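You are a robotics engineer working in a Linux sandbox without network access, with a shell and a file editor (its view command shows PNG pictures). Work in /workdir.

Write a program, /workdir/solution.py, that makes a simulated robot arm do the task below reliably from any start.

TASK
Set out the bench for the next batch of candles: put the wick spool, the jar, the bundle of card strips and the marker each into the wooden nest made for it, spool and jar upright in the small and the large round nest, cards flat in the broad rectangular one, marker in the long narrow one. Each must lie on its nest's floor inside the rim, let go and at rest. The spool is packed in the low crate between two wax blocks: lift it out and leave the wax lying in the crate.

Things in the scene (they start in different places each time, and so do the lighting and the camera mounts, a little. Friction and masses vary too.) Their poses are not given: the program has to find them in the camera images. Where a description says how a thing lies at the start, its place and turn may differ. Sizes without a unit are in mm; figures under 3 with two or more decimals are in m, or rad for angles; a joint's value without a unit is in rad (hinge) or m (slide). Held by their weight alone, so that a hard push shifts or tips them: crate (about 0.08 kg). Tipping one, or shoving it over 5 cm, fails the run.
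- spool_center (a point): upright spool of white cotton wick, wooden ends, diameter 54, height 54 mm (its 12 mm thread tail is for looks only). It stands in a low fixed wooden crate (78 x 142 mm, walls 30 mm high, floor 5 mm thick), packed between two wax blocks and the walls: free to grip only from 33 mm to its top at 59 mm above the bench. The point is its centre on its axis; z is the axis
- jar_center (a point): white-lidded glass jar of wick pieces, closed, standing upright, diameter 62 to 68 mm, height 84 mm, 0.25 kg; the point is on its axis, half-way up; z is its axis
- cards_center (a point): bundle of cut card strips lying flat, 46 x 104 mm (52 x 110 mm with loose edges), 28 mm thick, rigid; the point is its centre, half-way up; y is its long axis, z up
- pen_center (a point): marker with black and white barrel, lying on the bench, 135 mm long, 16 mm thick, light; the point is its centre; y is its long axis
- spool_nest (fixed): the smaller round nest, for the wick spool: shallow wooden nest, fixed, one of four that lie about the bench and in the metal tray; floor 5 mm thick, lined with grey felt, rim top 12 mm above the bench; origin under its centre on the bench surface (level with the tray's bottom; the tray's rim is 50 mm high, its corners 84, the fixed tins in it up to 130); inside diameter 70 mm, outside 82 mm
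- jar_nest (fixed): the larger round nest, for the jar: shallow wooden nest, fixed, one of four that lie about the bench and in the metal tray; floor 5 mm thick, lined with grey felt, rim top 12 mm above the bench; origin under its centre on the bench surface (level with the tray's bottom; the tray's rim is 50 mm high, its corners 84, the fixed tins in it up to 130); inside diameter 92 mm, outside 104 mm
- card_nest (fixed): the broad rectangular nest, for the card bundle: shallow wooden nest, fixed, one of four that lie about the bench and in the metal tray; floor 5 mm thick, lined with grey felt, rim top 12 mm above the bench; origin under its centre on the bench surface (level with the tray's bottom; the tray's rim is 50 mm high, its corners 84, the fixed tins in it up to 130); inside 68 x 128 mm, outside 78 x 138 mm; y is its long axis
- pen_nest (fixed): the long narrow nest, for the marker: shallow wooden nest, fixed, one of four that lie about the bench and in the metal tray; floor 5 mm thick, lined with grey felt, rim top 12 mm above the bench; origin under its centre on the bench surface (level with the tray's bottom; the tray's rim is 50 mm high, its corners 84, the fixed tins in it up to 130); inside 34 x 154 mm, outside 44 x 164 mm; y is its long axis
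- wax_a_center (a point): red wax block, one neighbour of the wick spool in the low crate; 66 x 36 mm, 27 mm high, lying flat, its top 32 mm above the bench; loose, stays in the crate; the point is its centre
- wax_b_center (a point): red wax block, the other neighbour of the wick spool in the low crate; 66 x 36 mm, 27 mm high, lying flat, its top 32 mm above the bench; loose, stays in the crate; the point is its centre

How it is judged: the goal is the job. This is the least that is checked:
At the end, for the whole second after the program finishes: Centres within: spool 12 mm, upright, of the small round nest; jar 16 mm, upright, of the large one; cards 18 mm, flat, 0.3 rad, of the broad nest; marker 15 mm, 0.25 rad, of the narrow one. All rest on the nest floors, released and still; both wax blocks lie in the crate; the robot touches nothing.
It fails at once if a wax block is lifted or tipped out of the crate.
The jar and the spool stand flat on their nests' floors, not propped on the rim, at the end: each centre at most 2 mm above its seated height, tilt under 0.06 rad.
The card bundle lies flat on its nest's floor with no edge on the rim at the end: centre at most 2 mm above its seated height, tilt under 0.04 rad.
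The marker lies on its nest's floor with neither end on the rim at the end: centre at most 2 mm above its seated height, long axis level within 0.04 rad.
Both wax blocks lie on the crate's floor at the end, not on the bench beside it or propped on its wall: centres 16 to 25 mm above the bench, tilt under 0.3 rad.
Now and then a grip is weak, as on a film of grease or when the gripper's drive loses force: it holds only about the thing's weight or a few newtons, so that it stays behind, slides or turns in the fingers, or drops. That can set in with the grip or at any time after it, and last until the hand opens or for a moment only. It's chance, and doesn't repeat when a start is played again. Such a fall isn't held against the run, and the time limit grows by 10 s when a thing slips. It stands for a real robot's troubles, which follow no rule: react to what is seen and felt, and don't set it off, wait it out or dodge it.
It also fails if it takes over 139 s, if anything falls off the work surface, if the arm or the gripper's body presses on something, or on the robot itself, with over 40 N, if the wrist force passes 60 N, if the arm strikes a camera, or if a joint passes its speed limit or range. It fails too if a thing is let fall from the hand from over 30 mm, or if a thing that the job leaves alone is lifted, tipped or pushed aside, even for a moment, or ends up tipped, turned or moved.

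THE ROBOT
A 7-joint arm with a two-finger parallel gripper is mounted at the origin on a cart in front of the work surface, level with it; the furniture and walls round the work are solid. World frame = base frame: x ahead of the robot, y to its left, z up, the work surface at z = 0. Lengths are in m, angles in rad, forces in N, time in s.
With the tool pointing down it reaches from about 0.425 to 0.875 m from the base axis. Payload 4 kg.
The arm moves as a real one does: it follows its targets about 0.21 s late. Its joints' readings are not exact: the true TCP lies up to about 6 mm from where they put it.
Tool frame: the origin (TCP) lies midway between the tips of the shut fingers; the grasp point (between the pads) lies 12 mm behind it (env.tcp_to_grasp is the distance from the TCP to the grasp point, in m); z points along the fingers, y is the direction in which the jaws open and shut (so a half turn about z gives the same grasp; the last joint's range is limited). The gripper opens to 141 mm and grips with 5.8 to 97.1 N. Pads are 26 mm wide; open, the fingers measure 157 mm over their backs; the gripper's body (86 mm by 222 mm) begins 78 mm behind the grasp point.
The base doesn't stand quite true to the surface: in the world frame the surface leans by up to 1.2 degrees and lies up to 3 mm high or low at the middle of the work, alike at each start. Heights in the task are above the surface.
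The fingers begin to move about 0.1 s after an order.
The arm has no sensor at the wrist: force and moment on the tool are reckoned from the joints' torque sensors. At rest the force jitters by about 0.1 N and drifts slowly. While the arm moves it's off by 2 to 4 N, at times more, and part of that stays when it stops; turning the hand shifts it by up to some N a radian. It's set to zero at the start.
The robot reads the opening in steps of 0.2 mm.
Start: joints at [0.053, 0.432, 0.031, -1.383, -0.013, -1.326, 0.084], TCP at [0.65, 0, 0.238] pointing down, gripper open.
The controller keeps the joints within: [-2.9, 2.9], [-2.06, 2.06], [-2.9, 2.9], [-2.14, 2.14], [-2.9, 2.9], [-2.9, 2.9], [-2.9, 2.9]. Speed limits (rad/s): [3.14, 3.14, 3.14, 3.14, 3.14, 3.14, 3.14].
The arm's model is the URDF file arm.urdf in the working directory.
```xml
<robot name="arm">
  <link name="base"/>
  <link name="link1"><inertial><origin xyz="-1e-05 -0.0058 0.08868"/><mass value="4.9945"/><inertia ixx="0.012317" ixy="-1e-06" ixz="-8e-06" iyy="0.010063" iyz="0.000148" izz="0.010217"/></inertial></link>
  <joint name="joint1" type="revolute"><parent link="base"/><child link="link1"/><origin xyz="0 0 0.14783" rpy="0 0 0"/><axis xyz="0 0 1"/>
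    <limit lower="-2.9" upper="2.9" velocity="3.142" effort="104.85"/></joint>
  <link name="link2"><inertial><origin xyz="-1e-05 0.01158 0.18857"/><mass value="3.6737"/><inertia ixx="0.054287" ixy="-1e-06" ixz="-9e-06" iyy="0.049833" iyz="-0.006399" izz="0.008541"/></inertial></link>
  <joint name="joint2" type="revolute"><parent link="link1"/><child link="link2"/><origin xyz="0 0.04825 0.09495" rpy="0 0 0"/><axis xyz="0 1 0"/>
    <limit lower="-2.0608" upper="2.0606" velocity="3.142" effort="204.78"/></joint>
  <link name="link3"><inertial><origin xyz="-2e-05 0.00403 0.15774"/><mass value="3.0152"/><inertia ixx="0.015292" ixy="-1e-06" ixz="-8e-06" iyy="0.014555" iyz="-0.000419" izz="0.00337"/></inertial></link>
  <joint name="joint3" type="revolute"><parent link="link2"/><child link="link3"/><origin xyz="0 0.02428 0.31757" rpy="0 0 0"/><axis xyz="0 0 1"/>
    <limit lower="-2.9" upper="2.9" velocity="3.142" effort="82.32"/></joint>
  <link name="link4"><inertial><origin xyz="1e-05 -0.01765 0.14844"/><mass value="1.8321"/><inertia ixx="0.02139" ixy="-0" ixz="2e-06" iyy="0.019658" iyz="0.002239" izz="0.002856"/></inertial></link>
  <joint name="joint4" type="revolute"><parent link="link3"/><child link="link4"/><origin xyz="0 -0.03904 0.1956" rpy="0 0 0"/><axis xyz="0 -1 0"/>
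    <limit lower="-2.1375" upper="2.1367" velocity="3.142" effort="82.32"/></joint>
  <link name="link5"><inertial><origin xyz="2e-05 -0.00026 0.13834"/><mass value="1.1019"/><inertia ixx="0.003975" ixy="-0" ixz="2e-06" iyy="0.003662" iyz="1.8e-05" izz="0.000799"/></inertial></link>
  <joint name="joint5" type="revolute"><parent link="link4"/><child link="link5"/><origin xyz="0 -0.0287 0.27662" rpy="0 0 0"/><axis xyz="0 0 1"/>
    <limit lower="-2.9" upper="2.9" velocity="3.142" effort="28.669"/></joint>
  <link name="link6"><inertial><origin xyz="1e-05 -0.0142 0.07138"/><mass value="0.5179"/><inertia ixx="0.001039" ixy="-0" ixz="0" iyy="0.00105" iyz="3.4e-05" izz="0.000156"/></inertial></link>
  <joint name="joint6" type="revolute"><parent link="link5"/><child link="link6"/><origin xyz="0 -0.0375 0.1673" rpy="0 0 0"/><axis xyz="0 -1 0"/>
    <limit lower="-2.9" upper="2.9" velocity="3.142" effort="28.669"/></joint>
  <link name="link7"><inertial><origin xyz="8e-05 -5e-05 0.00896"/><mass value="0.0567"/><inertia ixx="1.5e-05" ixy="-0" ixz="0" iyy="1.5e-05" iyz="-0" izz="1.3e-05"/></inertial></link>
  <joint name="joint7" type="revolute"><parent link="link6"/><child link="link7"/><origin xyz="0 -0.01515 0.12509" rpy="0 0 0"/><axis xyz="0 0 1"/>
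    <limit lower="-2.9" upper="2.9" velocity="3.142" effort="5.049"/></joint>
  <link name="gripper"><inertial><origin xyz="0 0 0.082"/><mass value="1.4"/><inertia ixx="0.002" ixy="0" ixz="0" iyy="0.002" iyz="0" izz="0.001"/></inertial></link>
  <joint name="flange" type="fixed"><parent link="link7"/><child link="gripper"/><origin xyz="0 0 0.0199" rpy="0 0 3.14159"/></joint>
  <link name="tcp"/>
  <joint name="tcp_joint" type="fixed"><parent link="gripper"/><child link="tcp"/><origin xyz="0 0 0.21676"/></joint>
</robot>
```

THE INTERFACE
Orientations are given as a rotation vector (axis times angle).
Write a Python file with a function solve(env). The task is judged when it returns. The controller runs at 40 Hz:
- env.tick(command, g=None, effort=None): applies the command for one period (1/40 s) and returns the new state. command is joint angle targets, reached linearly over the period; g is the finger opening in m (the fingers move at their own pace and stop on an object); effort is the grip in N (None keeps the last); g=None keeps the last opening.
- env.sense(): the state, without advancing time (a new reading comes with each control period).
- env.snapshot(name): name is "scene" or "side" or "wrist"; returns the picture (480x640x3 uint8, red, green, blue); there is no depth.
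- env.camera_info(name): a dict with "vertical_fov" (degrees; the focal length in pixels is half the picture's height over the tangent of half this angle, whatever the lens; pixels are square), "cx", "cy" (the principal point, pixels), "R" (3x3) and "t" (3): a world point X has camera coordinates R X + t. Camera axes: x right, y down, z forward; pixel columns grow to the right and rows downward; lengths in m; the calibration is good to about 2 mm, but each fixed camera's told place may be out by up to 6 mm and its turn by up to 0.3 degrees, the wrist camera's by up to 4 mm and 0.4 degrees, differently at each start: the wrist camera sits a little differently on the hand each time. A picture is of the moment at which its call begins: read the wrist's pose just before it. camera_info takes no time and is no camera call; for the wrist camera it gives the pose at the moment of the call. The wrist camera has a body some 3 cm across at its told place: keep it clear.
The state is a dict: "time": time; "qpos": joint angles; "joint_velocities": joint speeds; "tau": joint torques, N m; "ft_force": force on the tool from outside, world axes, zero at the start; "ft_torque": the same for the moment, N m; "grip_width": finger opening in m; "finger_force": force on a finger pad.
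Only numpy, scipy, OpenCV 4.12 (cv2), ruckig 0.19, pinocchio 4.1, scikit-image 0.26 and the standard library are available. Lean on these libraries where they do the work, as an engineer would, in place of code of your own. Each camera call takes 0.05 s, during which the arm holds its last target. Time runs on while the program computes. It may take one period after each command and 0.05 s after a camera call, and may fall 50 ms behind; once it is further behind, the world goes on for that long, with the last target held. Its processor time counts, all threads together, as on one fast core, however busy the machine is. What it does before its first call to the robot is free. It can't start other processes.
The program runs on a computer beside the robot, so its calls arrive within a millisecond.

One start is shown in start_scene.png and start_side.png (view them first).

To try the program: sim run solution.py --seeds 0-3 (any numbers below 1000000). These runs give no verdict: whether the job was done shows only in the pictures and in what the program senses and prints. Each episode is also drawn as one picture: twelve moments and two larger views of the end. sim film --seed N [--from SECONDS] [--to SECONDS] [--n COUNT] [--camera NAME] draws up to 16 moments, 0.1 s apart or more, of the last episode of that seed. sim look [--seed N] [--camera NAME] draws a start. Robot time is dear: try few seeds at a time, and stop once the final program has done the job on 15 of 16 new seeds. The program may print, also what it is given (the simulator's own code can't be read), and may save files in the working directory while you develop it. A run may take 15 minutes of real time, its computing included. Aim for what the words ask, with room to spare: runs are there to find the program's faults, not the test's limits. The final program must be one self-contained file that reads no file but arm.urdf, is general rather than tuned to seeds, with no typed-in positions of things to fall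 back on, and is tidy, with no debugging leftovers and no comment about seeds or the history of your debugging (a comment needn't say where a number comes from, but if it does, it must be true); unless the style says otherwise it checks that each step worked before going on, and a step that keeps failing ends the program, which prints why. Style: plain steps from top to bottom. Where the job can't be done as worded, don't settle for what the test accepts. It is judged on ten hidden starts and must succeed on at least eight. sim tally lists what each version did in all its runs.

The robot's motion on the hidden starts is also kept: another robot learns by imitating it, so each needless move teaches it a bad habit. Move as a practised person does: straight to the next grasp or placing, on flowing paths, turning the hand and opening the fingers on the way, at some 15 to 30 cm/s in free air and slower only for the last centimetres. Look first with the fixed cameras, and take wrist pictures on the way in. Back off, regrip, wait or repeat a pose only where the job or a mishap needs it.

View /workdir/start_scene.png

View /workdir/start_side.png

```bash
cd /workdir; ls -la; sim --help; sim run --help; sim look --help; sim film --help; nproc; python -V; cat arm.urdf | head -5
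```

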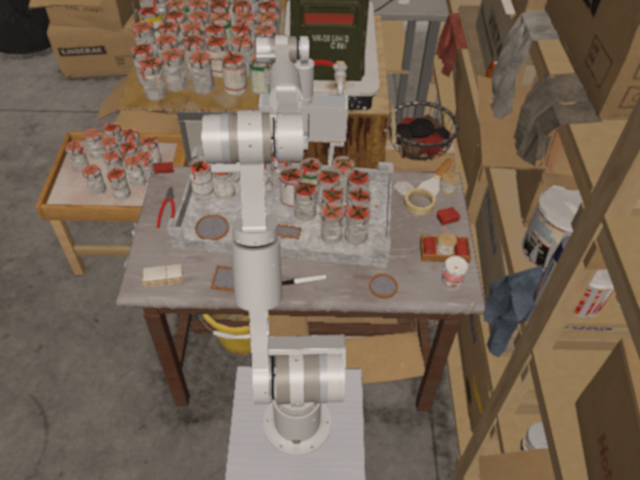

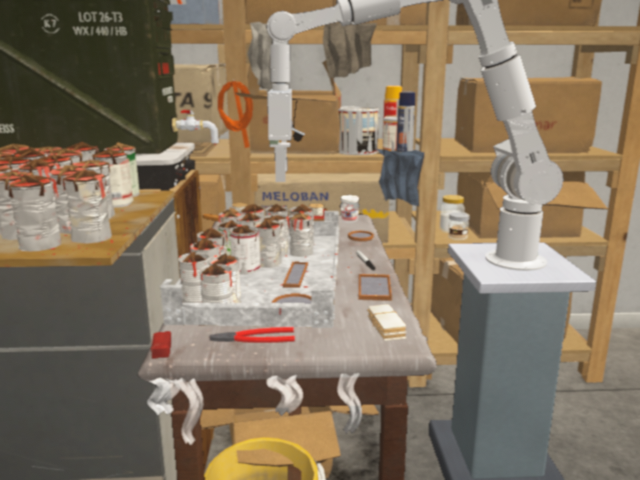

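```text
total 752
drwxr-xr-x  3 agent agent   4096 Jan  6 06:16 .
drwxr-xr-x 23 root  root    4096 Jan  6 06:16 ..
-rw-r--r--  1 agent agent   3473 Jan  1  1970 arm.urdf
drwxr-xr-x  2 agent agent   4096 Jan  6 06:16 pics
-rw-r--r--  1 agent agent 390498 Jan  1  1970 start_scene.png
-rw-r--r--  1 agent agent 360187 Jan  1  1970 start_side.png
usage: sim [-h] {run,look,film,tally} ...

positional arguments:
  {run,look,film,tally}

options:
  -h, --help            show this help message and exit
usage: sim run [-h] [--seeds SEEDS] [--film] program

positional arguments:
  program

options:
  -h, --help     show this help message and exit
  --seeds SEEDS
  --film
usage: sim look [-h] [--seed SEED] [--camera CAMERA]

options:
  -h, --help       show this help message and exit
  --seed SEED
  --camera CAMERA
usage: sim film [-h] [--seed SEED] [--from START] [--to STOP] [--n N]
                [--camera CAMERA]

options:
  -h, --help       show this help message and exit
  --seed SEED
  --from START
  --to STOP
  --n N
  --camera CAMERA
4
Python 3.13.15
<robot name="arm">
  <link name="base"/>
  <link name="link1"><inertial><origin xyz="-1e-05 -0.0058 0.08868"/><mass value="4.9945"/><inertia ixx="0.012317" ixy="-1e-06" ixz="-8e-06" iyy="0.010063" iyz="0.000148" izz="0.010217"/></inertial></link>
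  <joint name="joint1" type="revolute"><parent link="base"/><child link="link1"/><origin xyz="0 0 0.14783" rpy="0 0 0"/><axis xyz="0 0 1"/>
    <limit lower="-2.9" upper="2.9" velocity="3.142" effort="104.85"/></joint>
```

```bash
cd /workdir; for s in 0 1 2 3 4 5; do sim look --seed $s; done; sim look --seed 0 --camera wrist; ls pics; sim tally
```

```text
picture: /workdir/pics/look_1.png
picture: /workdir/pics/look_2.png
picture: /workdir/pics/look_3.png
picture: /workdir/pics/look_4.png
picture: /workdir/pics/look_5.png
picture: /workdir/pics/look_6.png
picture: /workdir/pics/look_7.png
look_1.png
look_2.png
look_3.png
look_4.png
look_5.png
look_6.png
look_7.png
no runs yet
```

View /workdir/pics/look_1.png

View /workdir/pics/look_2.png

View /workdir/pics/look_7.png

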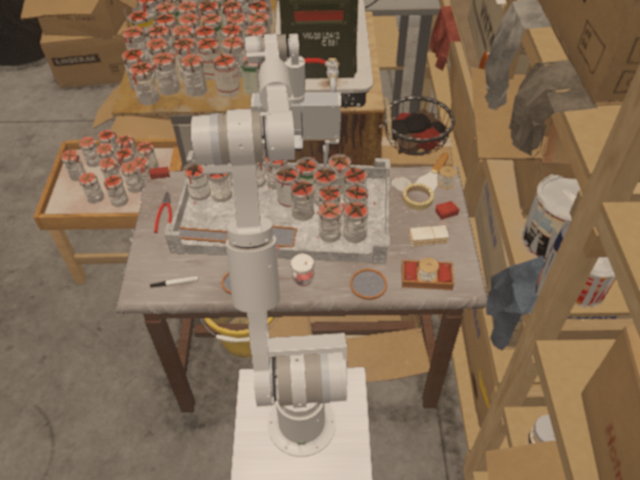

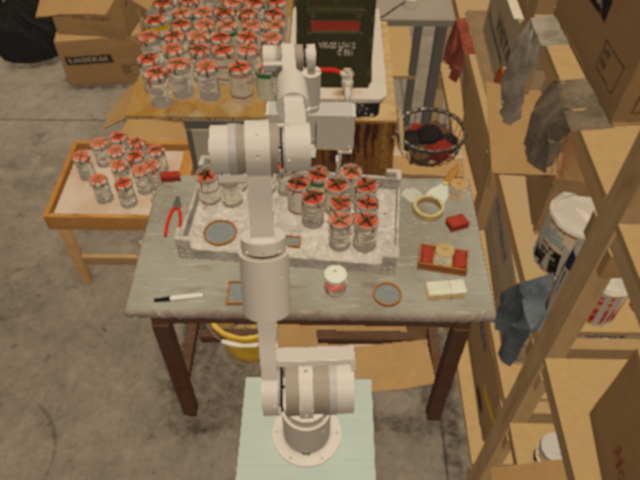

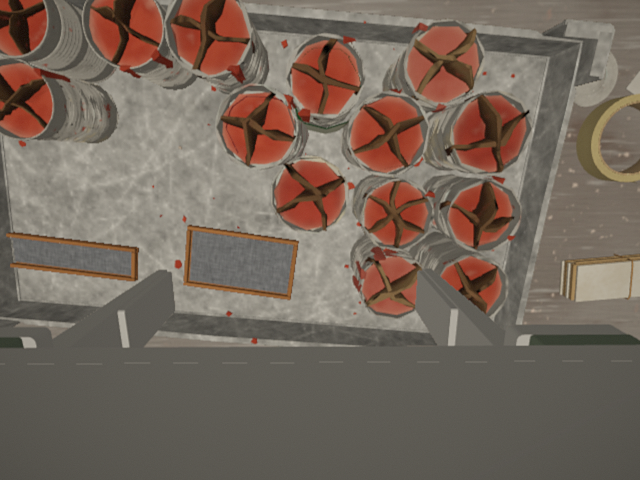

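```bash
cd /workdir; mkdir -p dev/looks; for s in $(seq 0 23); do for c in scene side wrist; do p=$(sim look --seed $s --camera $c | awk '{print $2}'); mv $p dev/looks/${c}_$s.png; done; done
cat > dev/mont.py <<'E'
import cv2,numpy as np
for k in range(2):
    ims=[cv2.resize(cv2.imread(f'dev/looks/scene_{s}.png')[140:330,110:510],None,fx=1.6,fy=1.6,interpolation=cv2.INTER_CUBIC) for s in range(12*k,12*k+12)]
    cv2.imwrite(f'dev/m{k}.png',np.vstack([np.hstack(ims[i:i+3]) for i in range(0,12,3)]))
ims=[cv2.resize(cv2.imread(f'dev/looks/side_{s}.png')[170:390,130:450],None,fx=1.5,fy=1.5,interpolation=cv2.INTER_CUBIC) for s in range(12)]
cv2.imwrite(f'dev/m2.png',np.vstack([np.hstack(ims[i:i+4]) for i in range(0,12,4)]))
E
python dev/mont.py
cat > dev/p0.py <<'E'
import numpy as np
def solve(env):
    print(env.sense()); print(env.tcp_to_grasp, dir(env))
    for c in ['scene','side','wrist']:
        print(c, env.camera_info(c))
E
sim run dev/p0.py --seeds 0-1
```

View /workdir/dev/m0.png

View /workdir/dev/m1.png

View /workdir/dev/m2.png

```text
seed 0: ran (1.3 s)
  peaks (forces smoothed over 0.04 s; joint_speed as a share of its limit): {'wrist_N': 0.02, 'joint_speed': 0.0}
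  printed:
    {'time': 0.0, 'qpos': array([ 0.05029264,  0.43251722,  0.0341944 , -1.38341246, -0.00979806,
           -1.3281092 ,  0.08537179]), 'joint_velocities': array([-0.00259616, -0.00142549, -0.00218727,  0.0001753 ,  0.00133841,
            0.00429409,  0.00036992]), 'tau': array([-2.15633874e-01, -4.36304931e+01, -1.72810393e+00,  1.89294502e+01,
           -1.20686880e+00, -1.01462141e-02,  1.89814390e-02]), 'ft_force': array([0., 0., 0.]), 'ft_torque': array([-0.00194575, -0.00125858, -0.00292672]), 'finger_force': 0.0, 'grip_width': 0.140576}
    0.0115 ['IKError', '__class__', '__delattr__', '__dict__', '__dir__', '__doc__', '__eq__', '__format__', '__ge__', '__getattribute__', '__getstate__', '__gt__', '__hash__', '__init__', '__init_subclass__', '__le__', '__lt__', '__module__', '__ne__', '__new__', '__reduce__', '__reduce_ex__', '__repr__', '__setattr__', '__sizeof__', '__str__', '__subclasshook__', '__weakref__', 'camera_info', 'sense', 'snapshot', 'tcp_to_grasp', 'tick']
    scene {'vertical_fov': 42.02124796324515, 'cx': 315.02916664656453, 'cy': 247.0612776300591, 'R': array([[-0.01136834, -0.99976312, -0.01855997],
           [-0.7733977 ,  0.02055649, -0.63358774],
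           [ 0.63381918,  0.00715139, -0.77344819]]), 't': array([-0.03151941,  0.41863576,  1.50028748])}
    side {'vertical_fov': 46.3466041428194, 'cx': 325.99762682600294, 'cy': 235.40994014579948, 'R': array([[-0.99802896,  0.06269632, -0.00271453],
           [ 0.02046257,  0.28423133, -0.95853734],
           [-0.05932521, -0.95670357, -0.28495402]]), 't': array([0.51453858, 0.05173679, 1.58754701])}
    wrist {'vertical_fov': 67.52205526372666, 'cx': 316.7548502417874, 'cy': 240.00714220186083, 'R': array([[-0.00256126, -0.99998795, -0.0041874 ],
           [-0.96967919,  0.00146032,  0.24437703],
           [-0.24436797,  0.00468635, -0.96967125]]), 't': array([-0.01012417,  0.59764349,  0.59887898])}
seed 1: ran (1.3 s)
  peaks (forces smoothed over 0.04 s; joint_speed as a share of its limit): {'wrist_N': 0.02, 'joint_speed': 0.0}
  printed:
    {'time': 0.0, 'qpos': array([ 0.0502957 ,  0.43252003,  0.03419012, -1.38341551, -0.00979719,
           -1.32810109,  0.08536573]), 'joint_velocities': array([-0.00220146, -0.00042309,  0.00296235,  0.00251032,  0.00167722,
            0.00224529,  0.00114321]), 'tau': array([-2.14236620e-01, -4.36200962e+01, -1.72310577e+00,  1.89418265e+01,
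           -1.19760738e+00, -6.15307730e-03,  1.88186516e-02]), 'ft_force': array([0., 0., 0.]), 'ft_torque': array([ 0.00288811, -0.00660787,  0.00195501]), 'finger_force': 0.0, 'grip_width': 0.140576}
    0.0115 ['IKError', '__class__', '__delattr__', '__dict__', '__dir__', '__doc__', '__eq__', '__format__', '__ge__', '__getattribute__', '__getstate__', '__gt__', '__hash__', '__init__', '__init_subclass__', '__le__', '__lt__', '__module__', '__ne__', '__new__', '__reduce__', '__reduce_ex__', '__repr__', '__setattr__', '__sizeof__', '__str__', '__subclasshook__', '__weakref__', 'camera_info', 'sense', 'snapshot', 'tcp_to_grasp', 'tick']
    scene {'vertical_fov': 42.02124796324515, 'cx': 315.02916664656453, 'cy': 247.0612776300591, 'R': array([[ 0.02000303, -0.99979821, -0.00185002],
           [-0.76676155, -0.01415311, -0.64177598],
           [ 0.64162029,  0.01425599, -0.76688993]]), 't': array([-0.01757878,  0.4469517 ,  1.48741627])}
    side {'vertical_fov': 46.3466041428194, 'cx': 325.99762682600294, 'cy': 235.40994014579948, 'R': array([[-0.99713797,  0.07557262,  0.00215469],
           [ 0.0207046 ,  0.30037398, -0.95359677],
           [-0.07271302, -0.95082294, -0.301079  ]]), 't': array([0.50993661, 0.04538783, 1.60816507])}
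    wrist {'vertical_fov': 67.52205526372666, 'cx': 316.7548502417874, 'cy': 240.00714220186083, 'R': array([[-0.00256126, -0.99998795, -0.0041874 ],
           [-0.96967919,  0.00146032,  0.24437703],
           [-0.24436797,  0.00468635, -0.96967125]]), 't': array([-0.01012429,  0.59764394,  0.59887716])}
2 run
```

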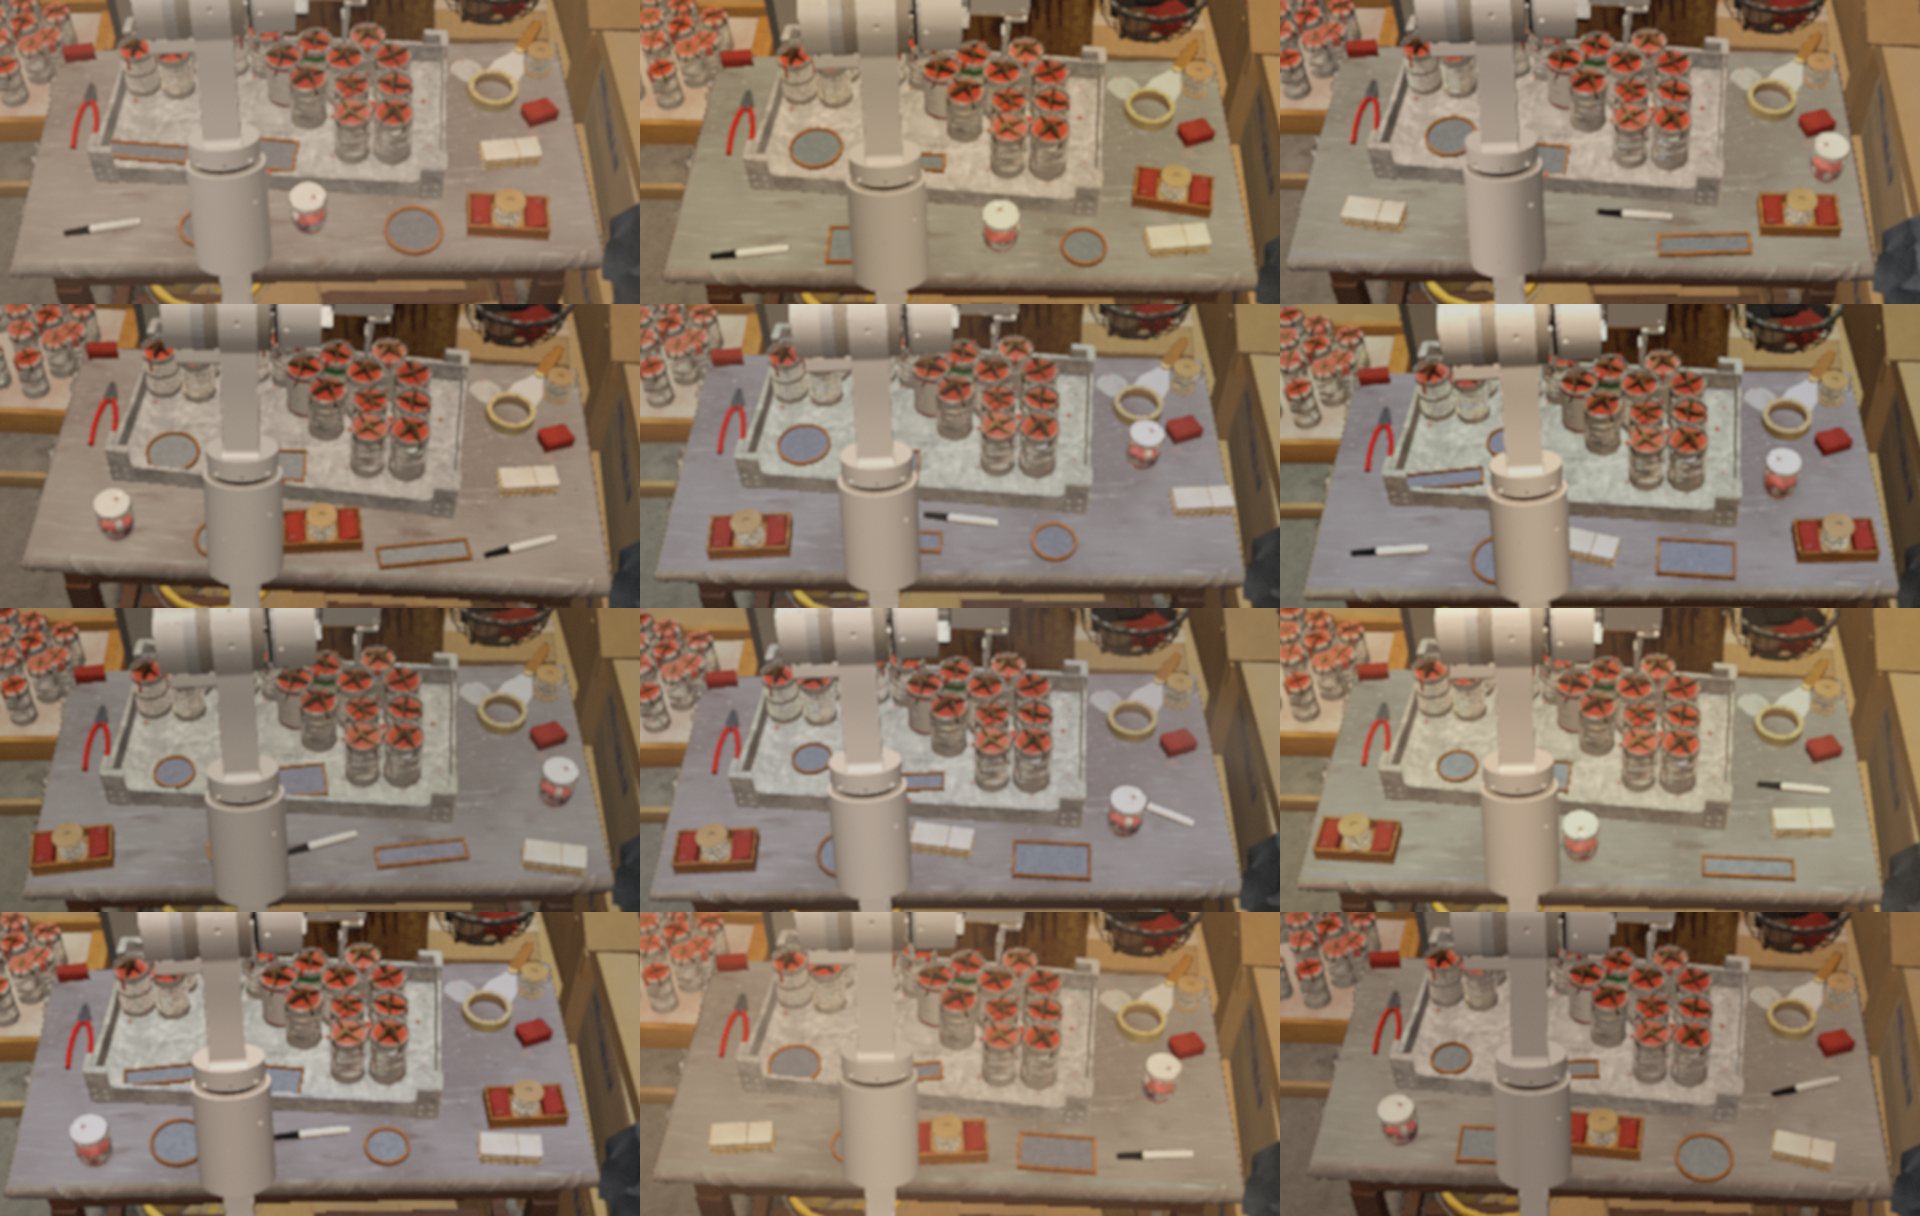

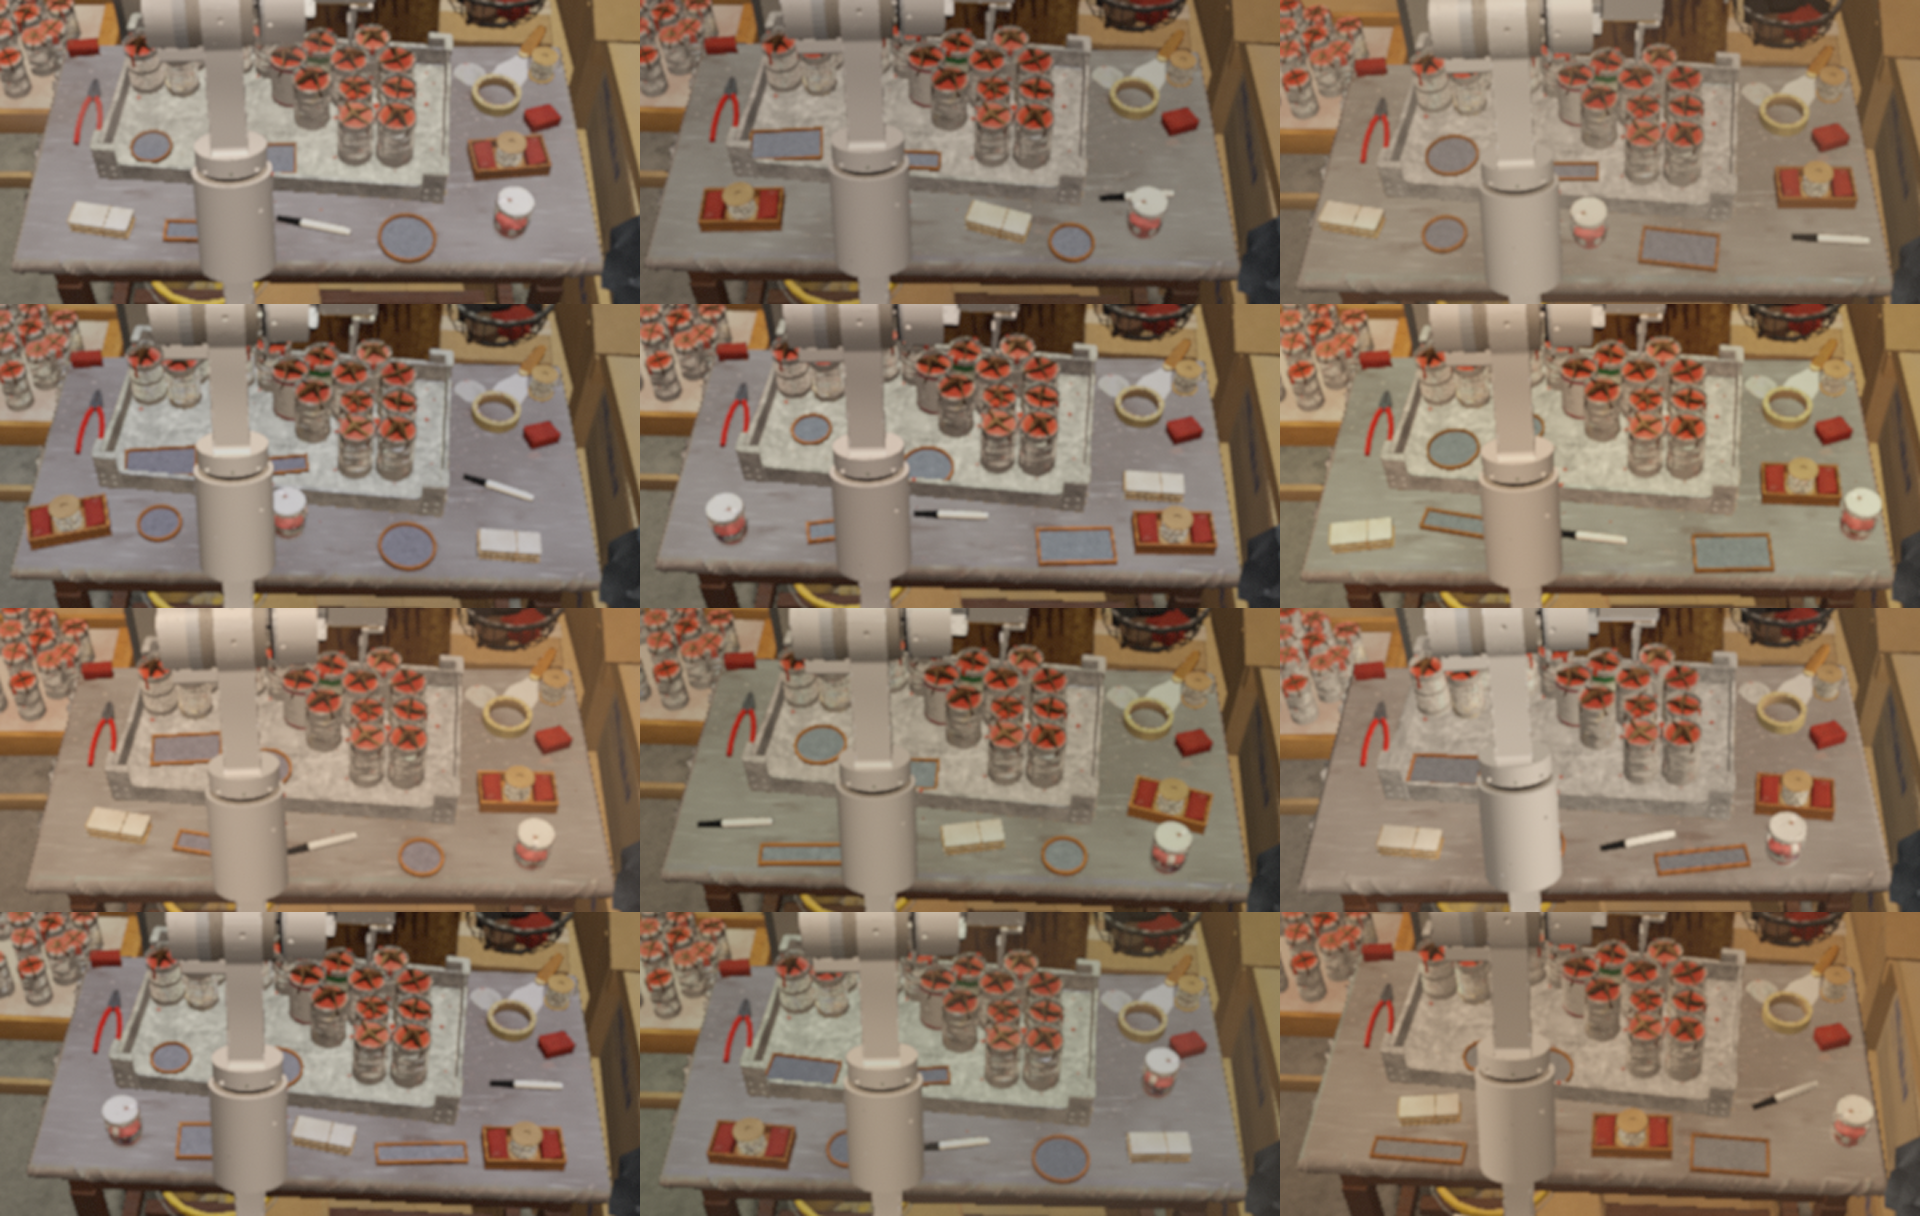

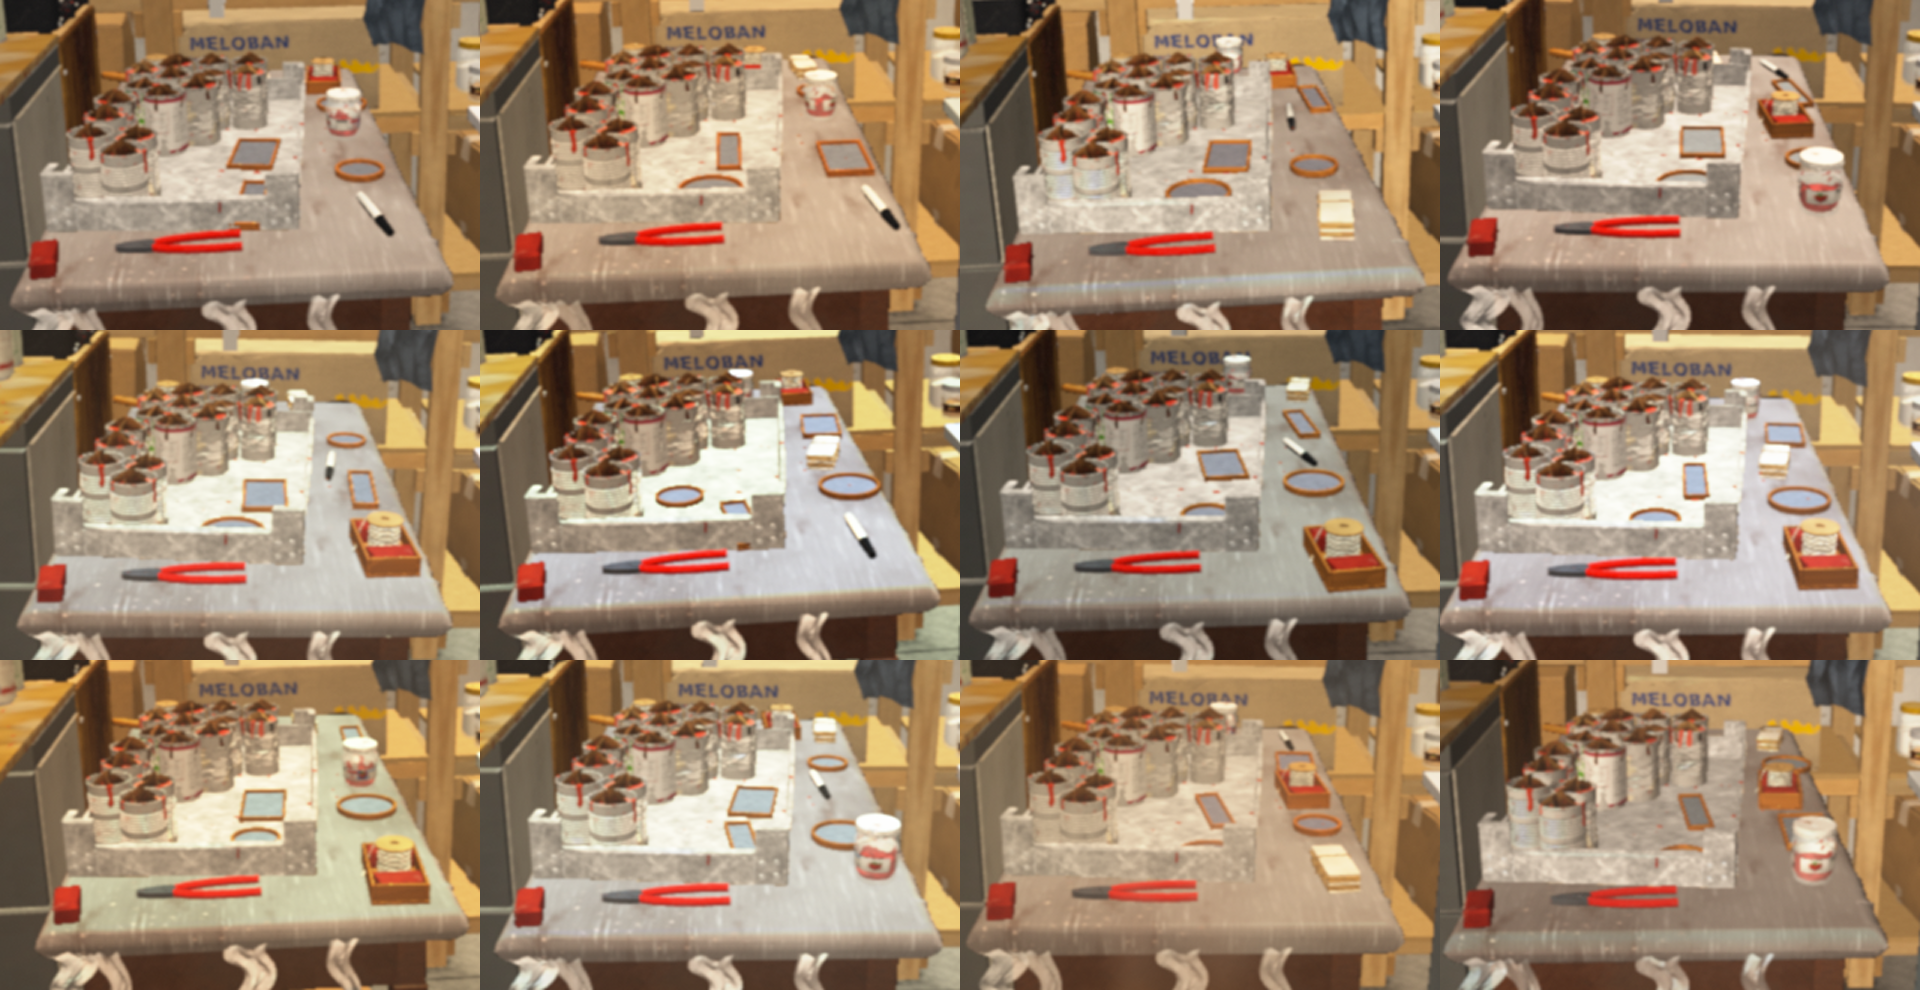

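```bash
cd /workdir; python - <<'E'
import cv2,numpy as np
ims=[cv2.imread(f'dev/looks/wrist_{s}.png')[:380] for s in range(1,10)]
cv2.imwrite(f'dev/m0.png',np.vstack([np.hstack(ims[i:i+3]) for i in range(0,9,3)]))
import pinocchio as pin
m=pin.buildModelFromUrdf('arm.urdf');d=m.createData()
for q in ([0.053, 0.432, 0.031, -1.383, -0.013, -1.326, 0.084],[ 0.05029264,  0.43251722,  0.0341944 , -1.38341246, -0.00979806,-1.3281092 ,  0.08537179]):
    pin.framesForwardKinematics(m,d,np.array(q));T=d.oMf[m.getFrameId('tcp')];print(T)
R=np.array([[-0.00256126, -0.99998795, -0.0041874 ],[-0.96967919,  0.00146032,  0.24437703],[-0.24436797,  0.00468635, -0.96967125]]);t=np.array([-0.01012417,  0.59764349,  0.59887898])
print(T.inverse()*pin.SE3(R,t).inverse())
E
```

View /workdir/dev/m0.png

```text
  R =
           1   0.00029709  0.000762937
 0.000296763           -1  0.000428457
 0.000763064 -0.000428231           -1
  p =    0.650152 0.000298219    0.238912

  R =
   0.999995 -0.00165377 -0.00259672
-0.00164176   -0.999988  0.00462386
-0.00260433 -0.00461958   -0.999986
  p =   0.649271 0.00148002   0.238098

  R =
-0.000908607    -0.970313    -0.241849
    0.999999  -0.00098559  0.000197306
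-0.000429814    -0.241849     0.970314
  p = 0.0760852 0.0142487 -0.196792
```

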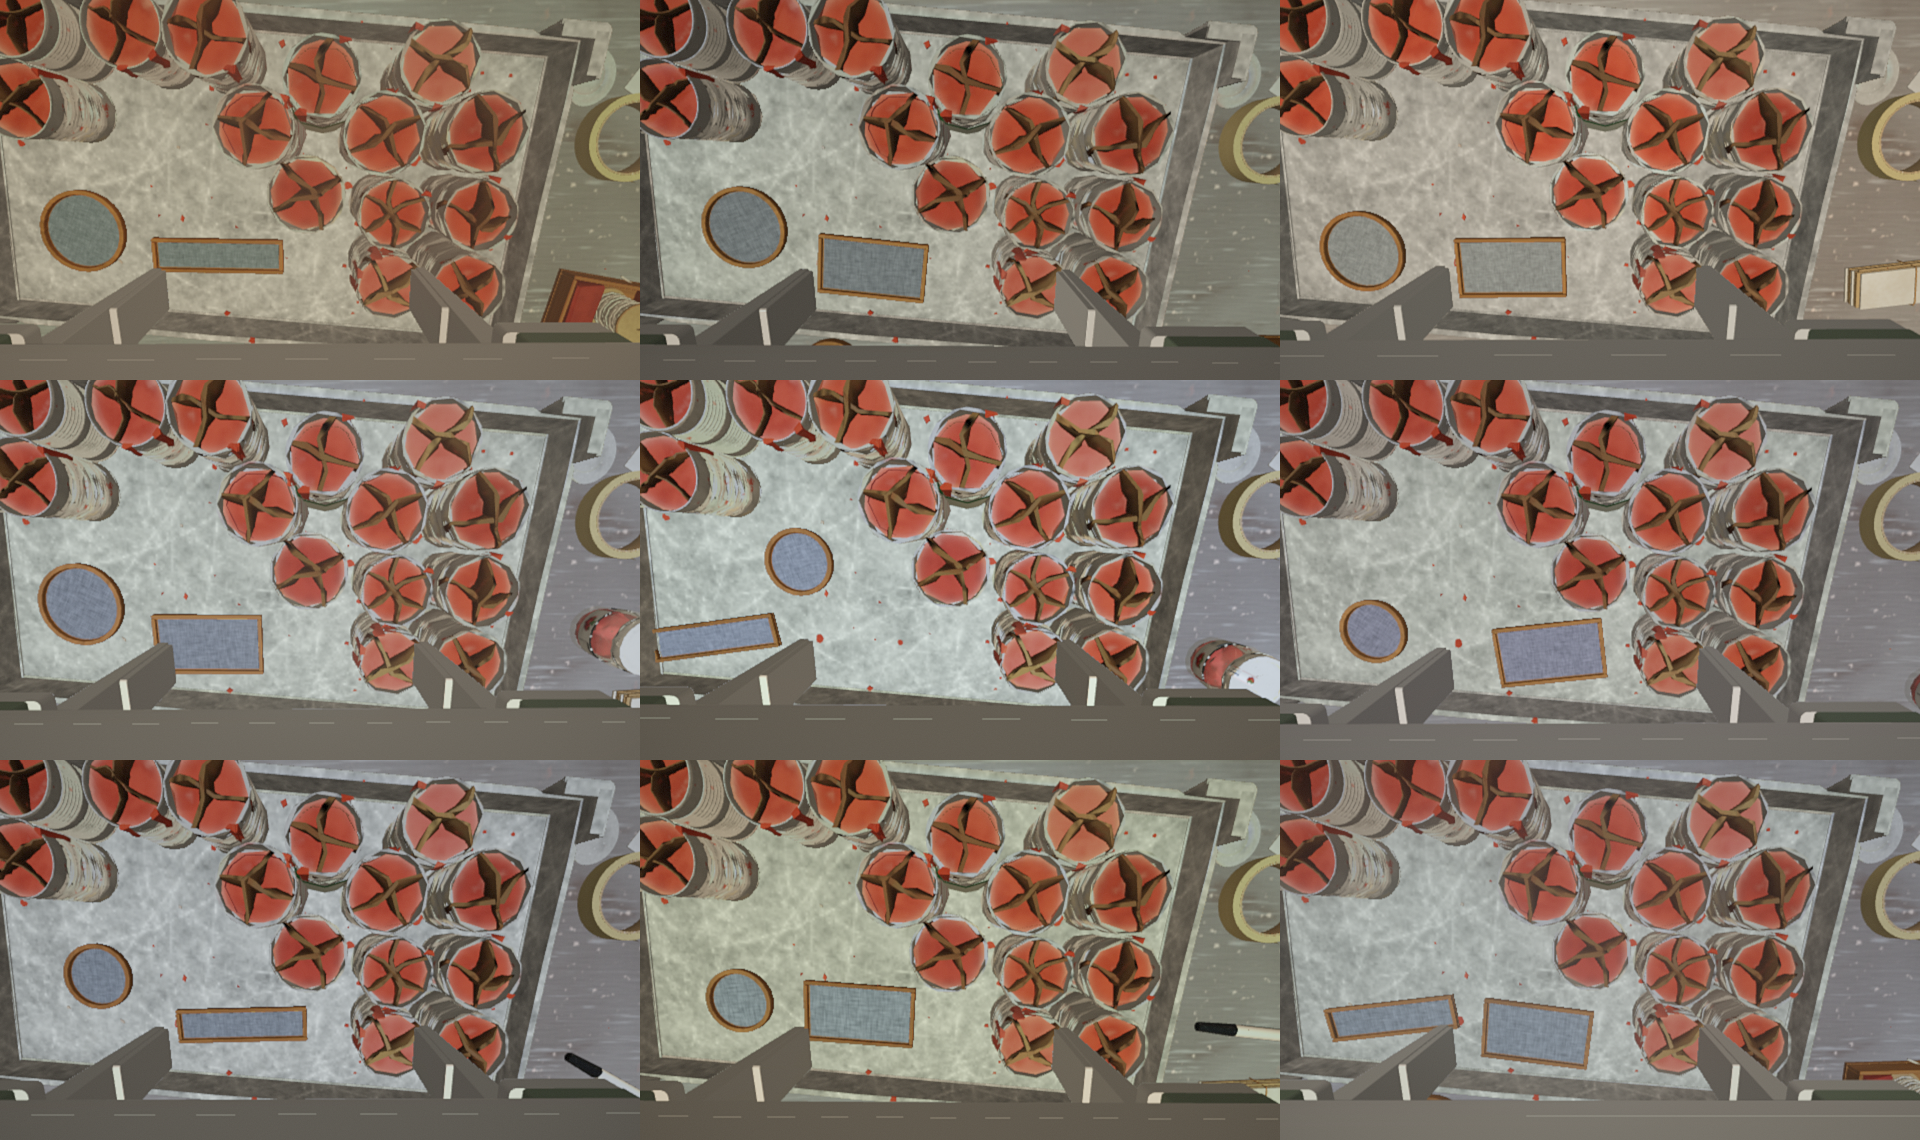

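```bash
cd /workdir; cat > dev/rect.py <<'E'
import cv2,numpy as np
def rect(img,fov,cx,cy,R,t,z,res=0.001):
    f=240/np.tan(np.radians(fov/2))
    xs=np.arange(0.95,0.3,-res);ys=np.arange(0.6,-0.6,-res)
    X,Y=np.meshgrid(xs,ys,indexing='ij');P=np.stack([X,Y,0*X+z],-1)@np.array(R).T+t
    o=cv2.remap(img,(f*P[...,0]/P[...,2]+cx).astype('f4'),(f*P[...,1]/P[...,2]+cy).astype('f4'),cv2.INTER_CUBIC)
    for x in np.arange(.4,.95,.1): r=int((0.95-x)/res);o[r]=o[r]//2+100;cv2.putText(o,'%.1f'%x,(0,r),0,.5,(0,255,255))
    for y in np.arange(-.5,.55,.1): c=int((0.6-y)/res);o[:,c]=o[:,c]//2+100;cv2.putText(o,'%.1f'%y,(c,12),0,.5,(0,255,255))
    return o
a=rect(cv2.imread('dev/looks/scene_0.png'),42.021,315.03,247.06,[[-0.01136834, -0.99976312, -0.01855997],[-0.7733977 ,  0.02055649, -0.63358774],[ 0.63381918,  0.00715139, -0.77344819]],[-0.03151941,  0.41863576,  1.50028748],0)
b=rect(cv2.imread('dev/looks/wrist_0.png'),67.522,316.75,240,[[-0.00256126, -0.99998795, -0.0041874 ],[-0.96967919,  0.00146032,  0.24437703],[-0.24436797,  0.00468635, -0.96967125]],[-0.01012417,  0.59764349,  0.59887898],0.115)
cv2.imwrite('dev/m0.png',np.vstack([a,b]))
E
python dev/rect.py
cat > dev/reach.py <<'E'
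import pinocchio as pin,numpy as np
m=pin.buildModelFromUrdf('arm.urdf');d=m.createData();F=m.getFrameId('tcp')
q0=np.array([0.053, 0.432, 0.031, -1.383, -0.013, -1.326, 0.084])
def ik(q,p,yaw):
    R=pin.rpy.rpyToMatrix(np.pi,0,yaw)
    for i in range(200):
        J=pin.computeFrameJacobian(m,d,q,F,pin.LOCAL_WORLD_ALIGNED);pin.framesForwardKinematics(m,d,q);T=d.oMf[F]
        e=np.r_[p-T.translation,pin.log3(R@T.rotation.T)]
        dq=np.zeros(7);idx=[0,1,3,4,5,6];dq[idx]=np.linalg.solve(J[:,idx],e);q=q+dq*min(1,0.1/abs(dq).max())
    return q
for p in [(.42,0,0),(.42,0,.2),(.40,0,.1),(.38,0,.1),(.36,0,.1),(.45,-.45,.01),(.65,-.45,.01),(.42,.4,.2),(.65,.25,.01),(.7,-.45,.25)]:
    print(p,ik(q0,np.array(p),1.57).round(2))
E
python dev/reach.py
```

View /workdir/dev/m0.png

```text
(0.42, 0, 0) [ 0.09  0.33  0.03 -2.22 -0.02 -0.6  -1.44]
(0.42, 0, 0.2) [ 0.08  0.03  0.03 -1.99 -0.   -1.12 -1.45]
(0.4, 0, 0.1) [ 0.09  0.12  0.03 -2.17 -0.   -0.86 -1.44]
(0.38, 0, 0.1) [ 0.1   0.08  0.03 -2.21 -0.   -0.85 -1.44]
(0.36, 0, 0.1) [ 0.1   0.04  0.03 -2.25 -0.   -0.85 -1.43]
(0.45, -0.45, 0.01) [-0.73  0.61  0.03 -1.67 -0.02 -0.86 -2.26]
(0.65, -0.45, 0.01) [-0.56  0.87  0.03 -1.17 -0.03 -1.1  -2.1 ]
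(0.42, 0.4, 0.2) [ 0.82  0.33  0.03 -1.63 -0.01 -1.19 -0.72]
(0.65, 0.25, 0.01) [ 0.42  0.71  0.03 -1.49 -0.02 -0.94 -1.12]
(0.7, -0.45, 0.25) [-0.52  0.85  0.03 -0.65 -0.02 -1.64 -2.08]
```

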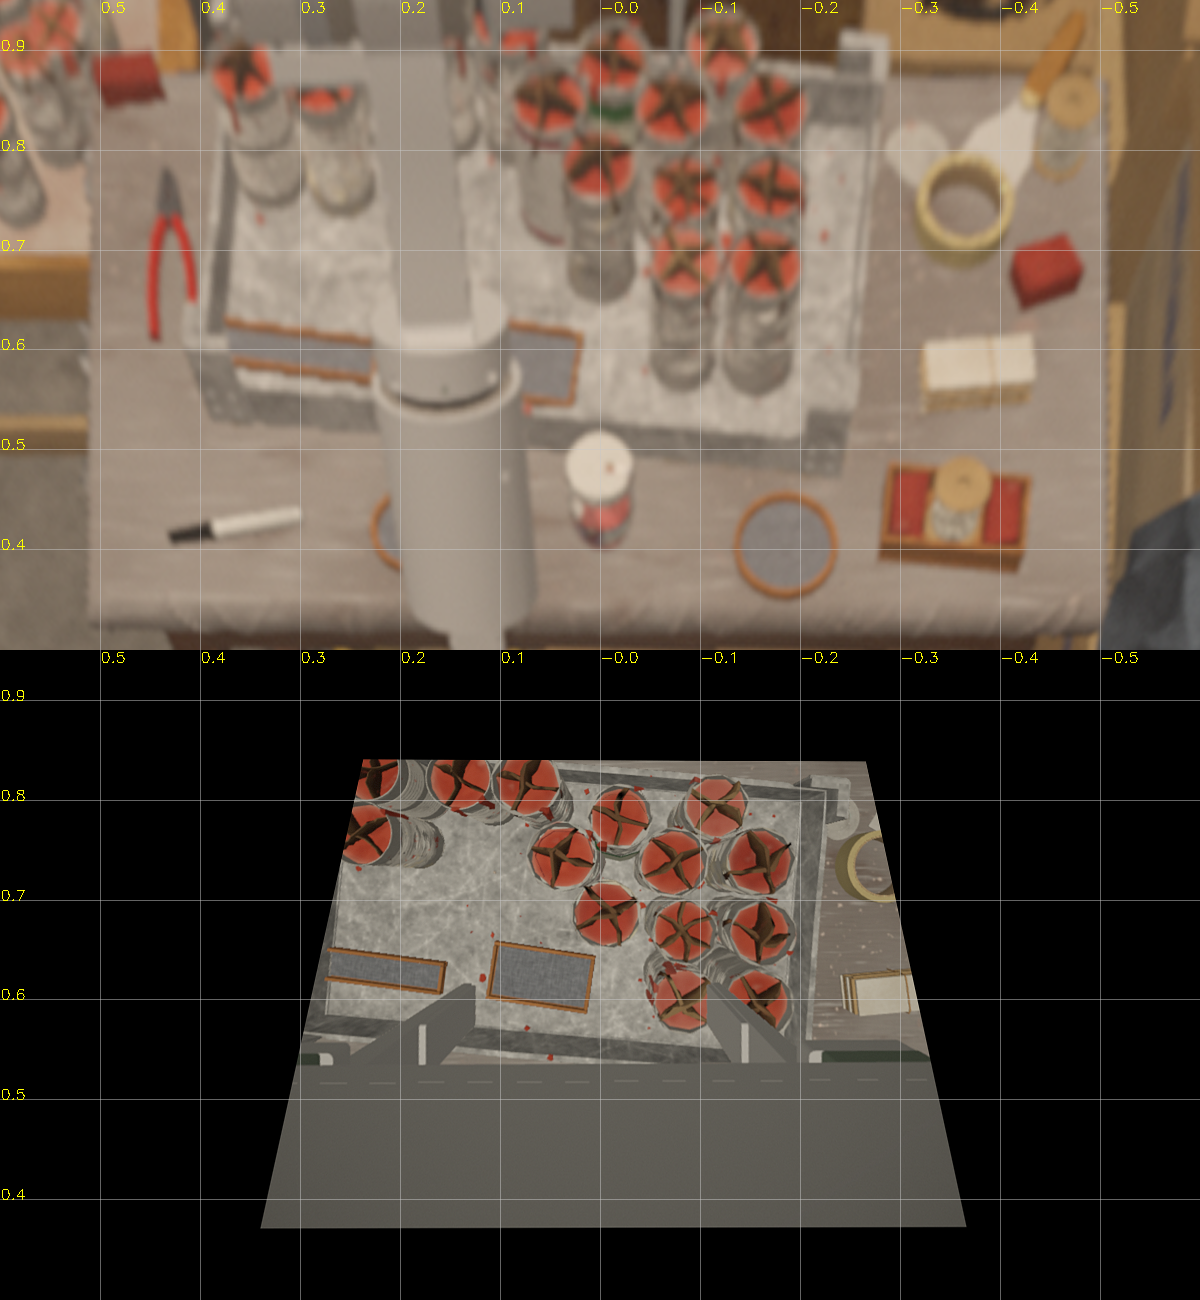

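```bash
cd /workdir; cat >> dev/reach.py <<'E'
print()
for p in [(.43,0,0.003),(.45,0,0.003),(.43,0,0.04)]:
  for sg in (1,-1):
    q=ik(q0,np.array(p),1.57)
    for q3 in np.arange(0,1.3,.2)*sg:
        q[2]=q3;q=ik(q,np.array(p),1.57);print(p,q.round(2))
E
python dev/reach.py | tail -42
```

```text
(0.43, 0, 0.003) [ 0.11  0.34  0.   -2.19  0.   -0.62 -1.46]
(0.43, 0, 0.003) [-0.06  0.31  0.2  -2.23 -0.11 -0.61 -1.35]
(0.43, 0, 0.003) [-0.23  0.29  0.4  -2.27 -0.19 -0.62 -1.26]
(0.43, 0, 0.003) [-0.4   0.28  0.6  -2.3  -0.27 -0.62 -1.16]
(0.43, 0, 0.003) [-0.56  0.28  0.8  -2.34 -0.34 -0.63 -1.07]
(0.43, 0, 0.003) [-0.72  0.3   1.   -2.37 -0.41 -0.65 -0.98]
(0.43, 0, 0.003) [-0.87  0.33  1.2  -2.39 -0.49 -0.69 -0.87]
(0.43, 0, 0.003) [ 0.11  0.34  0.   -2.19  0.   -0.62 -1.46]
(0.43, 0, 0.003) [ 0.28  0.38 -0.2  -2.14  0.13 -0.63 -1.58]
(0.43, 0, 0.003) [ 0.44  0.44 -0.4  -2.1   0.28 -0.65 -1.72]
(0.43, 0, 0.003) [ 0.59  0.52 -0.6  -2.06  0.46 -0.69 -1.88]
(0.43, 0, 0.003) [ 0.71  0.63 -0.8  -2.02  0.66 -0.76 -2.06]
(0.43, 0, 0.003) [ 0.81  0.78 -1.   -1.99  0.88 -0.88 -2.25]
(0.43, 0, 0.003) [ 0.86  0.97 -1.2  -1.96  1.09 -1.06 -2.43]
(0.45, 0, 0.003) [ 0.11  0.37  0.   -2.14  0.   -0.64 -1.46]
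(0.45, 0, 0.003) [-0.06  0.34  0.2  -2.18 -0.11 -0.63 -1.35]
(0.45, 0, 0.003) [-0.23  0.32  0.4  -2.22 -0.21 -0.64 -1.25]
(0.45, 0, 0.003) [-0.4   0.31  0.6  -2.26 -0.29 -0.64 -1.15]
(0.45, 0, 0.003) [-0.56  0.31  0.8  -2.29 -0.37 -0.66 -1.06]
(0.45, 0, 0.003) [-0.72  0.33  1.   -2.32 -0.45 -0.68 -0.95]
(0.45, 0, 0.003) [-0.87  0.37  1.2  -2.35 -0.54 -0.72 -0.84]
(0.45, 0, 0.003) [ 0.11  0.37  0.   -2.14  0.   -0.64 -1.46]
(0.45, 0, 0.003) [ 0.27  0.41 -0.2  -2.1   0.13 -0.65 -1.59]
(0.45, 0, 0.003) [ 0.43  0.47 -0.4  -2.05  0.29 -0.67 -1.73]
(0.45, 0, 0.003) [ 0.57  0.55 -0.6  -2.01  0.47 -0.72 -1.89]
(0.45, 0, 0.003) [ 0.69  0.66 -0.8  -1.97  0.67 -0.79 -2.07]
(0.45, 0, 0.003) [ 0.78  0.81 -1.   -1.94  0.88 -0.91 -2.25]
(0.45, 0, 0.003) [ 0.84  1.   -1.2  -1.92  1.09 -1.08 -2.42]
(0.43, 0, 0.04) [ 0.11  0.27  0.   -2.16 -0.   -0.71 -1.46]
(0.43, 0, 0.04) [-0.06  0.24  0.2  -2.2  -0.07 -0.71 -1.38]
(0.43, 0, 0.04) [-0.24  0.22  0.4  -2.23 -0.13 -0.71 -1.31]
(0.43, 0, 0.04) [-0.41  0.21  0.6  -2.26 -0.18 -0.71 -1.25]
(0.43, 0, 0.04) [-0.57  0.2   0.8  -2.3  -0.22 -0.72 -1.19]
(0.43, 0, 0.04) [-0.74  0.2   1.   -2.32 -0.26 -0.73 -1.12]
(0.43, 0, 0.04) [-0.89  0.22  1.2  -2.35 -0.3  -0.74 -1.04]
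(0.43, 0, 0.04) [ 0.11  0.27  0.   -2.16 -0.   -0.71 -1.46]
(0.43, 0, 0.04) [ 0.28  0.31 -0.2  -2.12  0.09 -0.72 -1.55]
(0.43, 0, 0.04) [ 0.45  0.36 -0.4  -2.08  0.21 -0.73 -1.66]
(0.43, 0, 0.04) [ 0.6   0.44 -0.6  -2.04  0.36 -0.76 -1.79]
(0.43, 0, 0.04) [ 0.73  0.54 -0.8  -2.01  0.54 -0.81 -1.95]
(0.43, 0, 0.04) [ 0.83  0.69 -1.   -1.97  0.75 -0.91 -2.14]
(0.43, 0, 0.04) [ 0.89  0.87 -1.2  -1.95  0.96 -1.05 -2.33]
```

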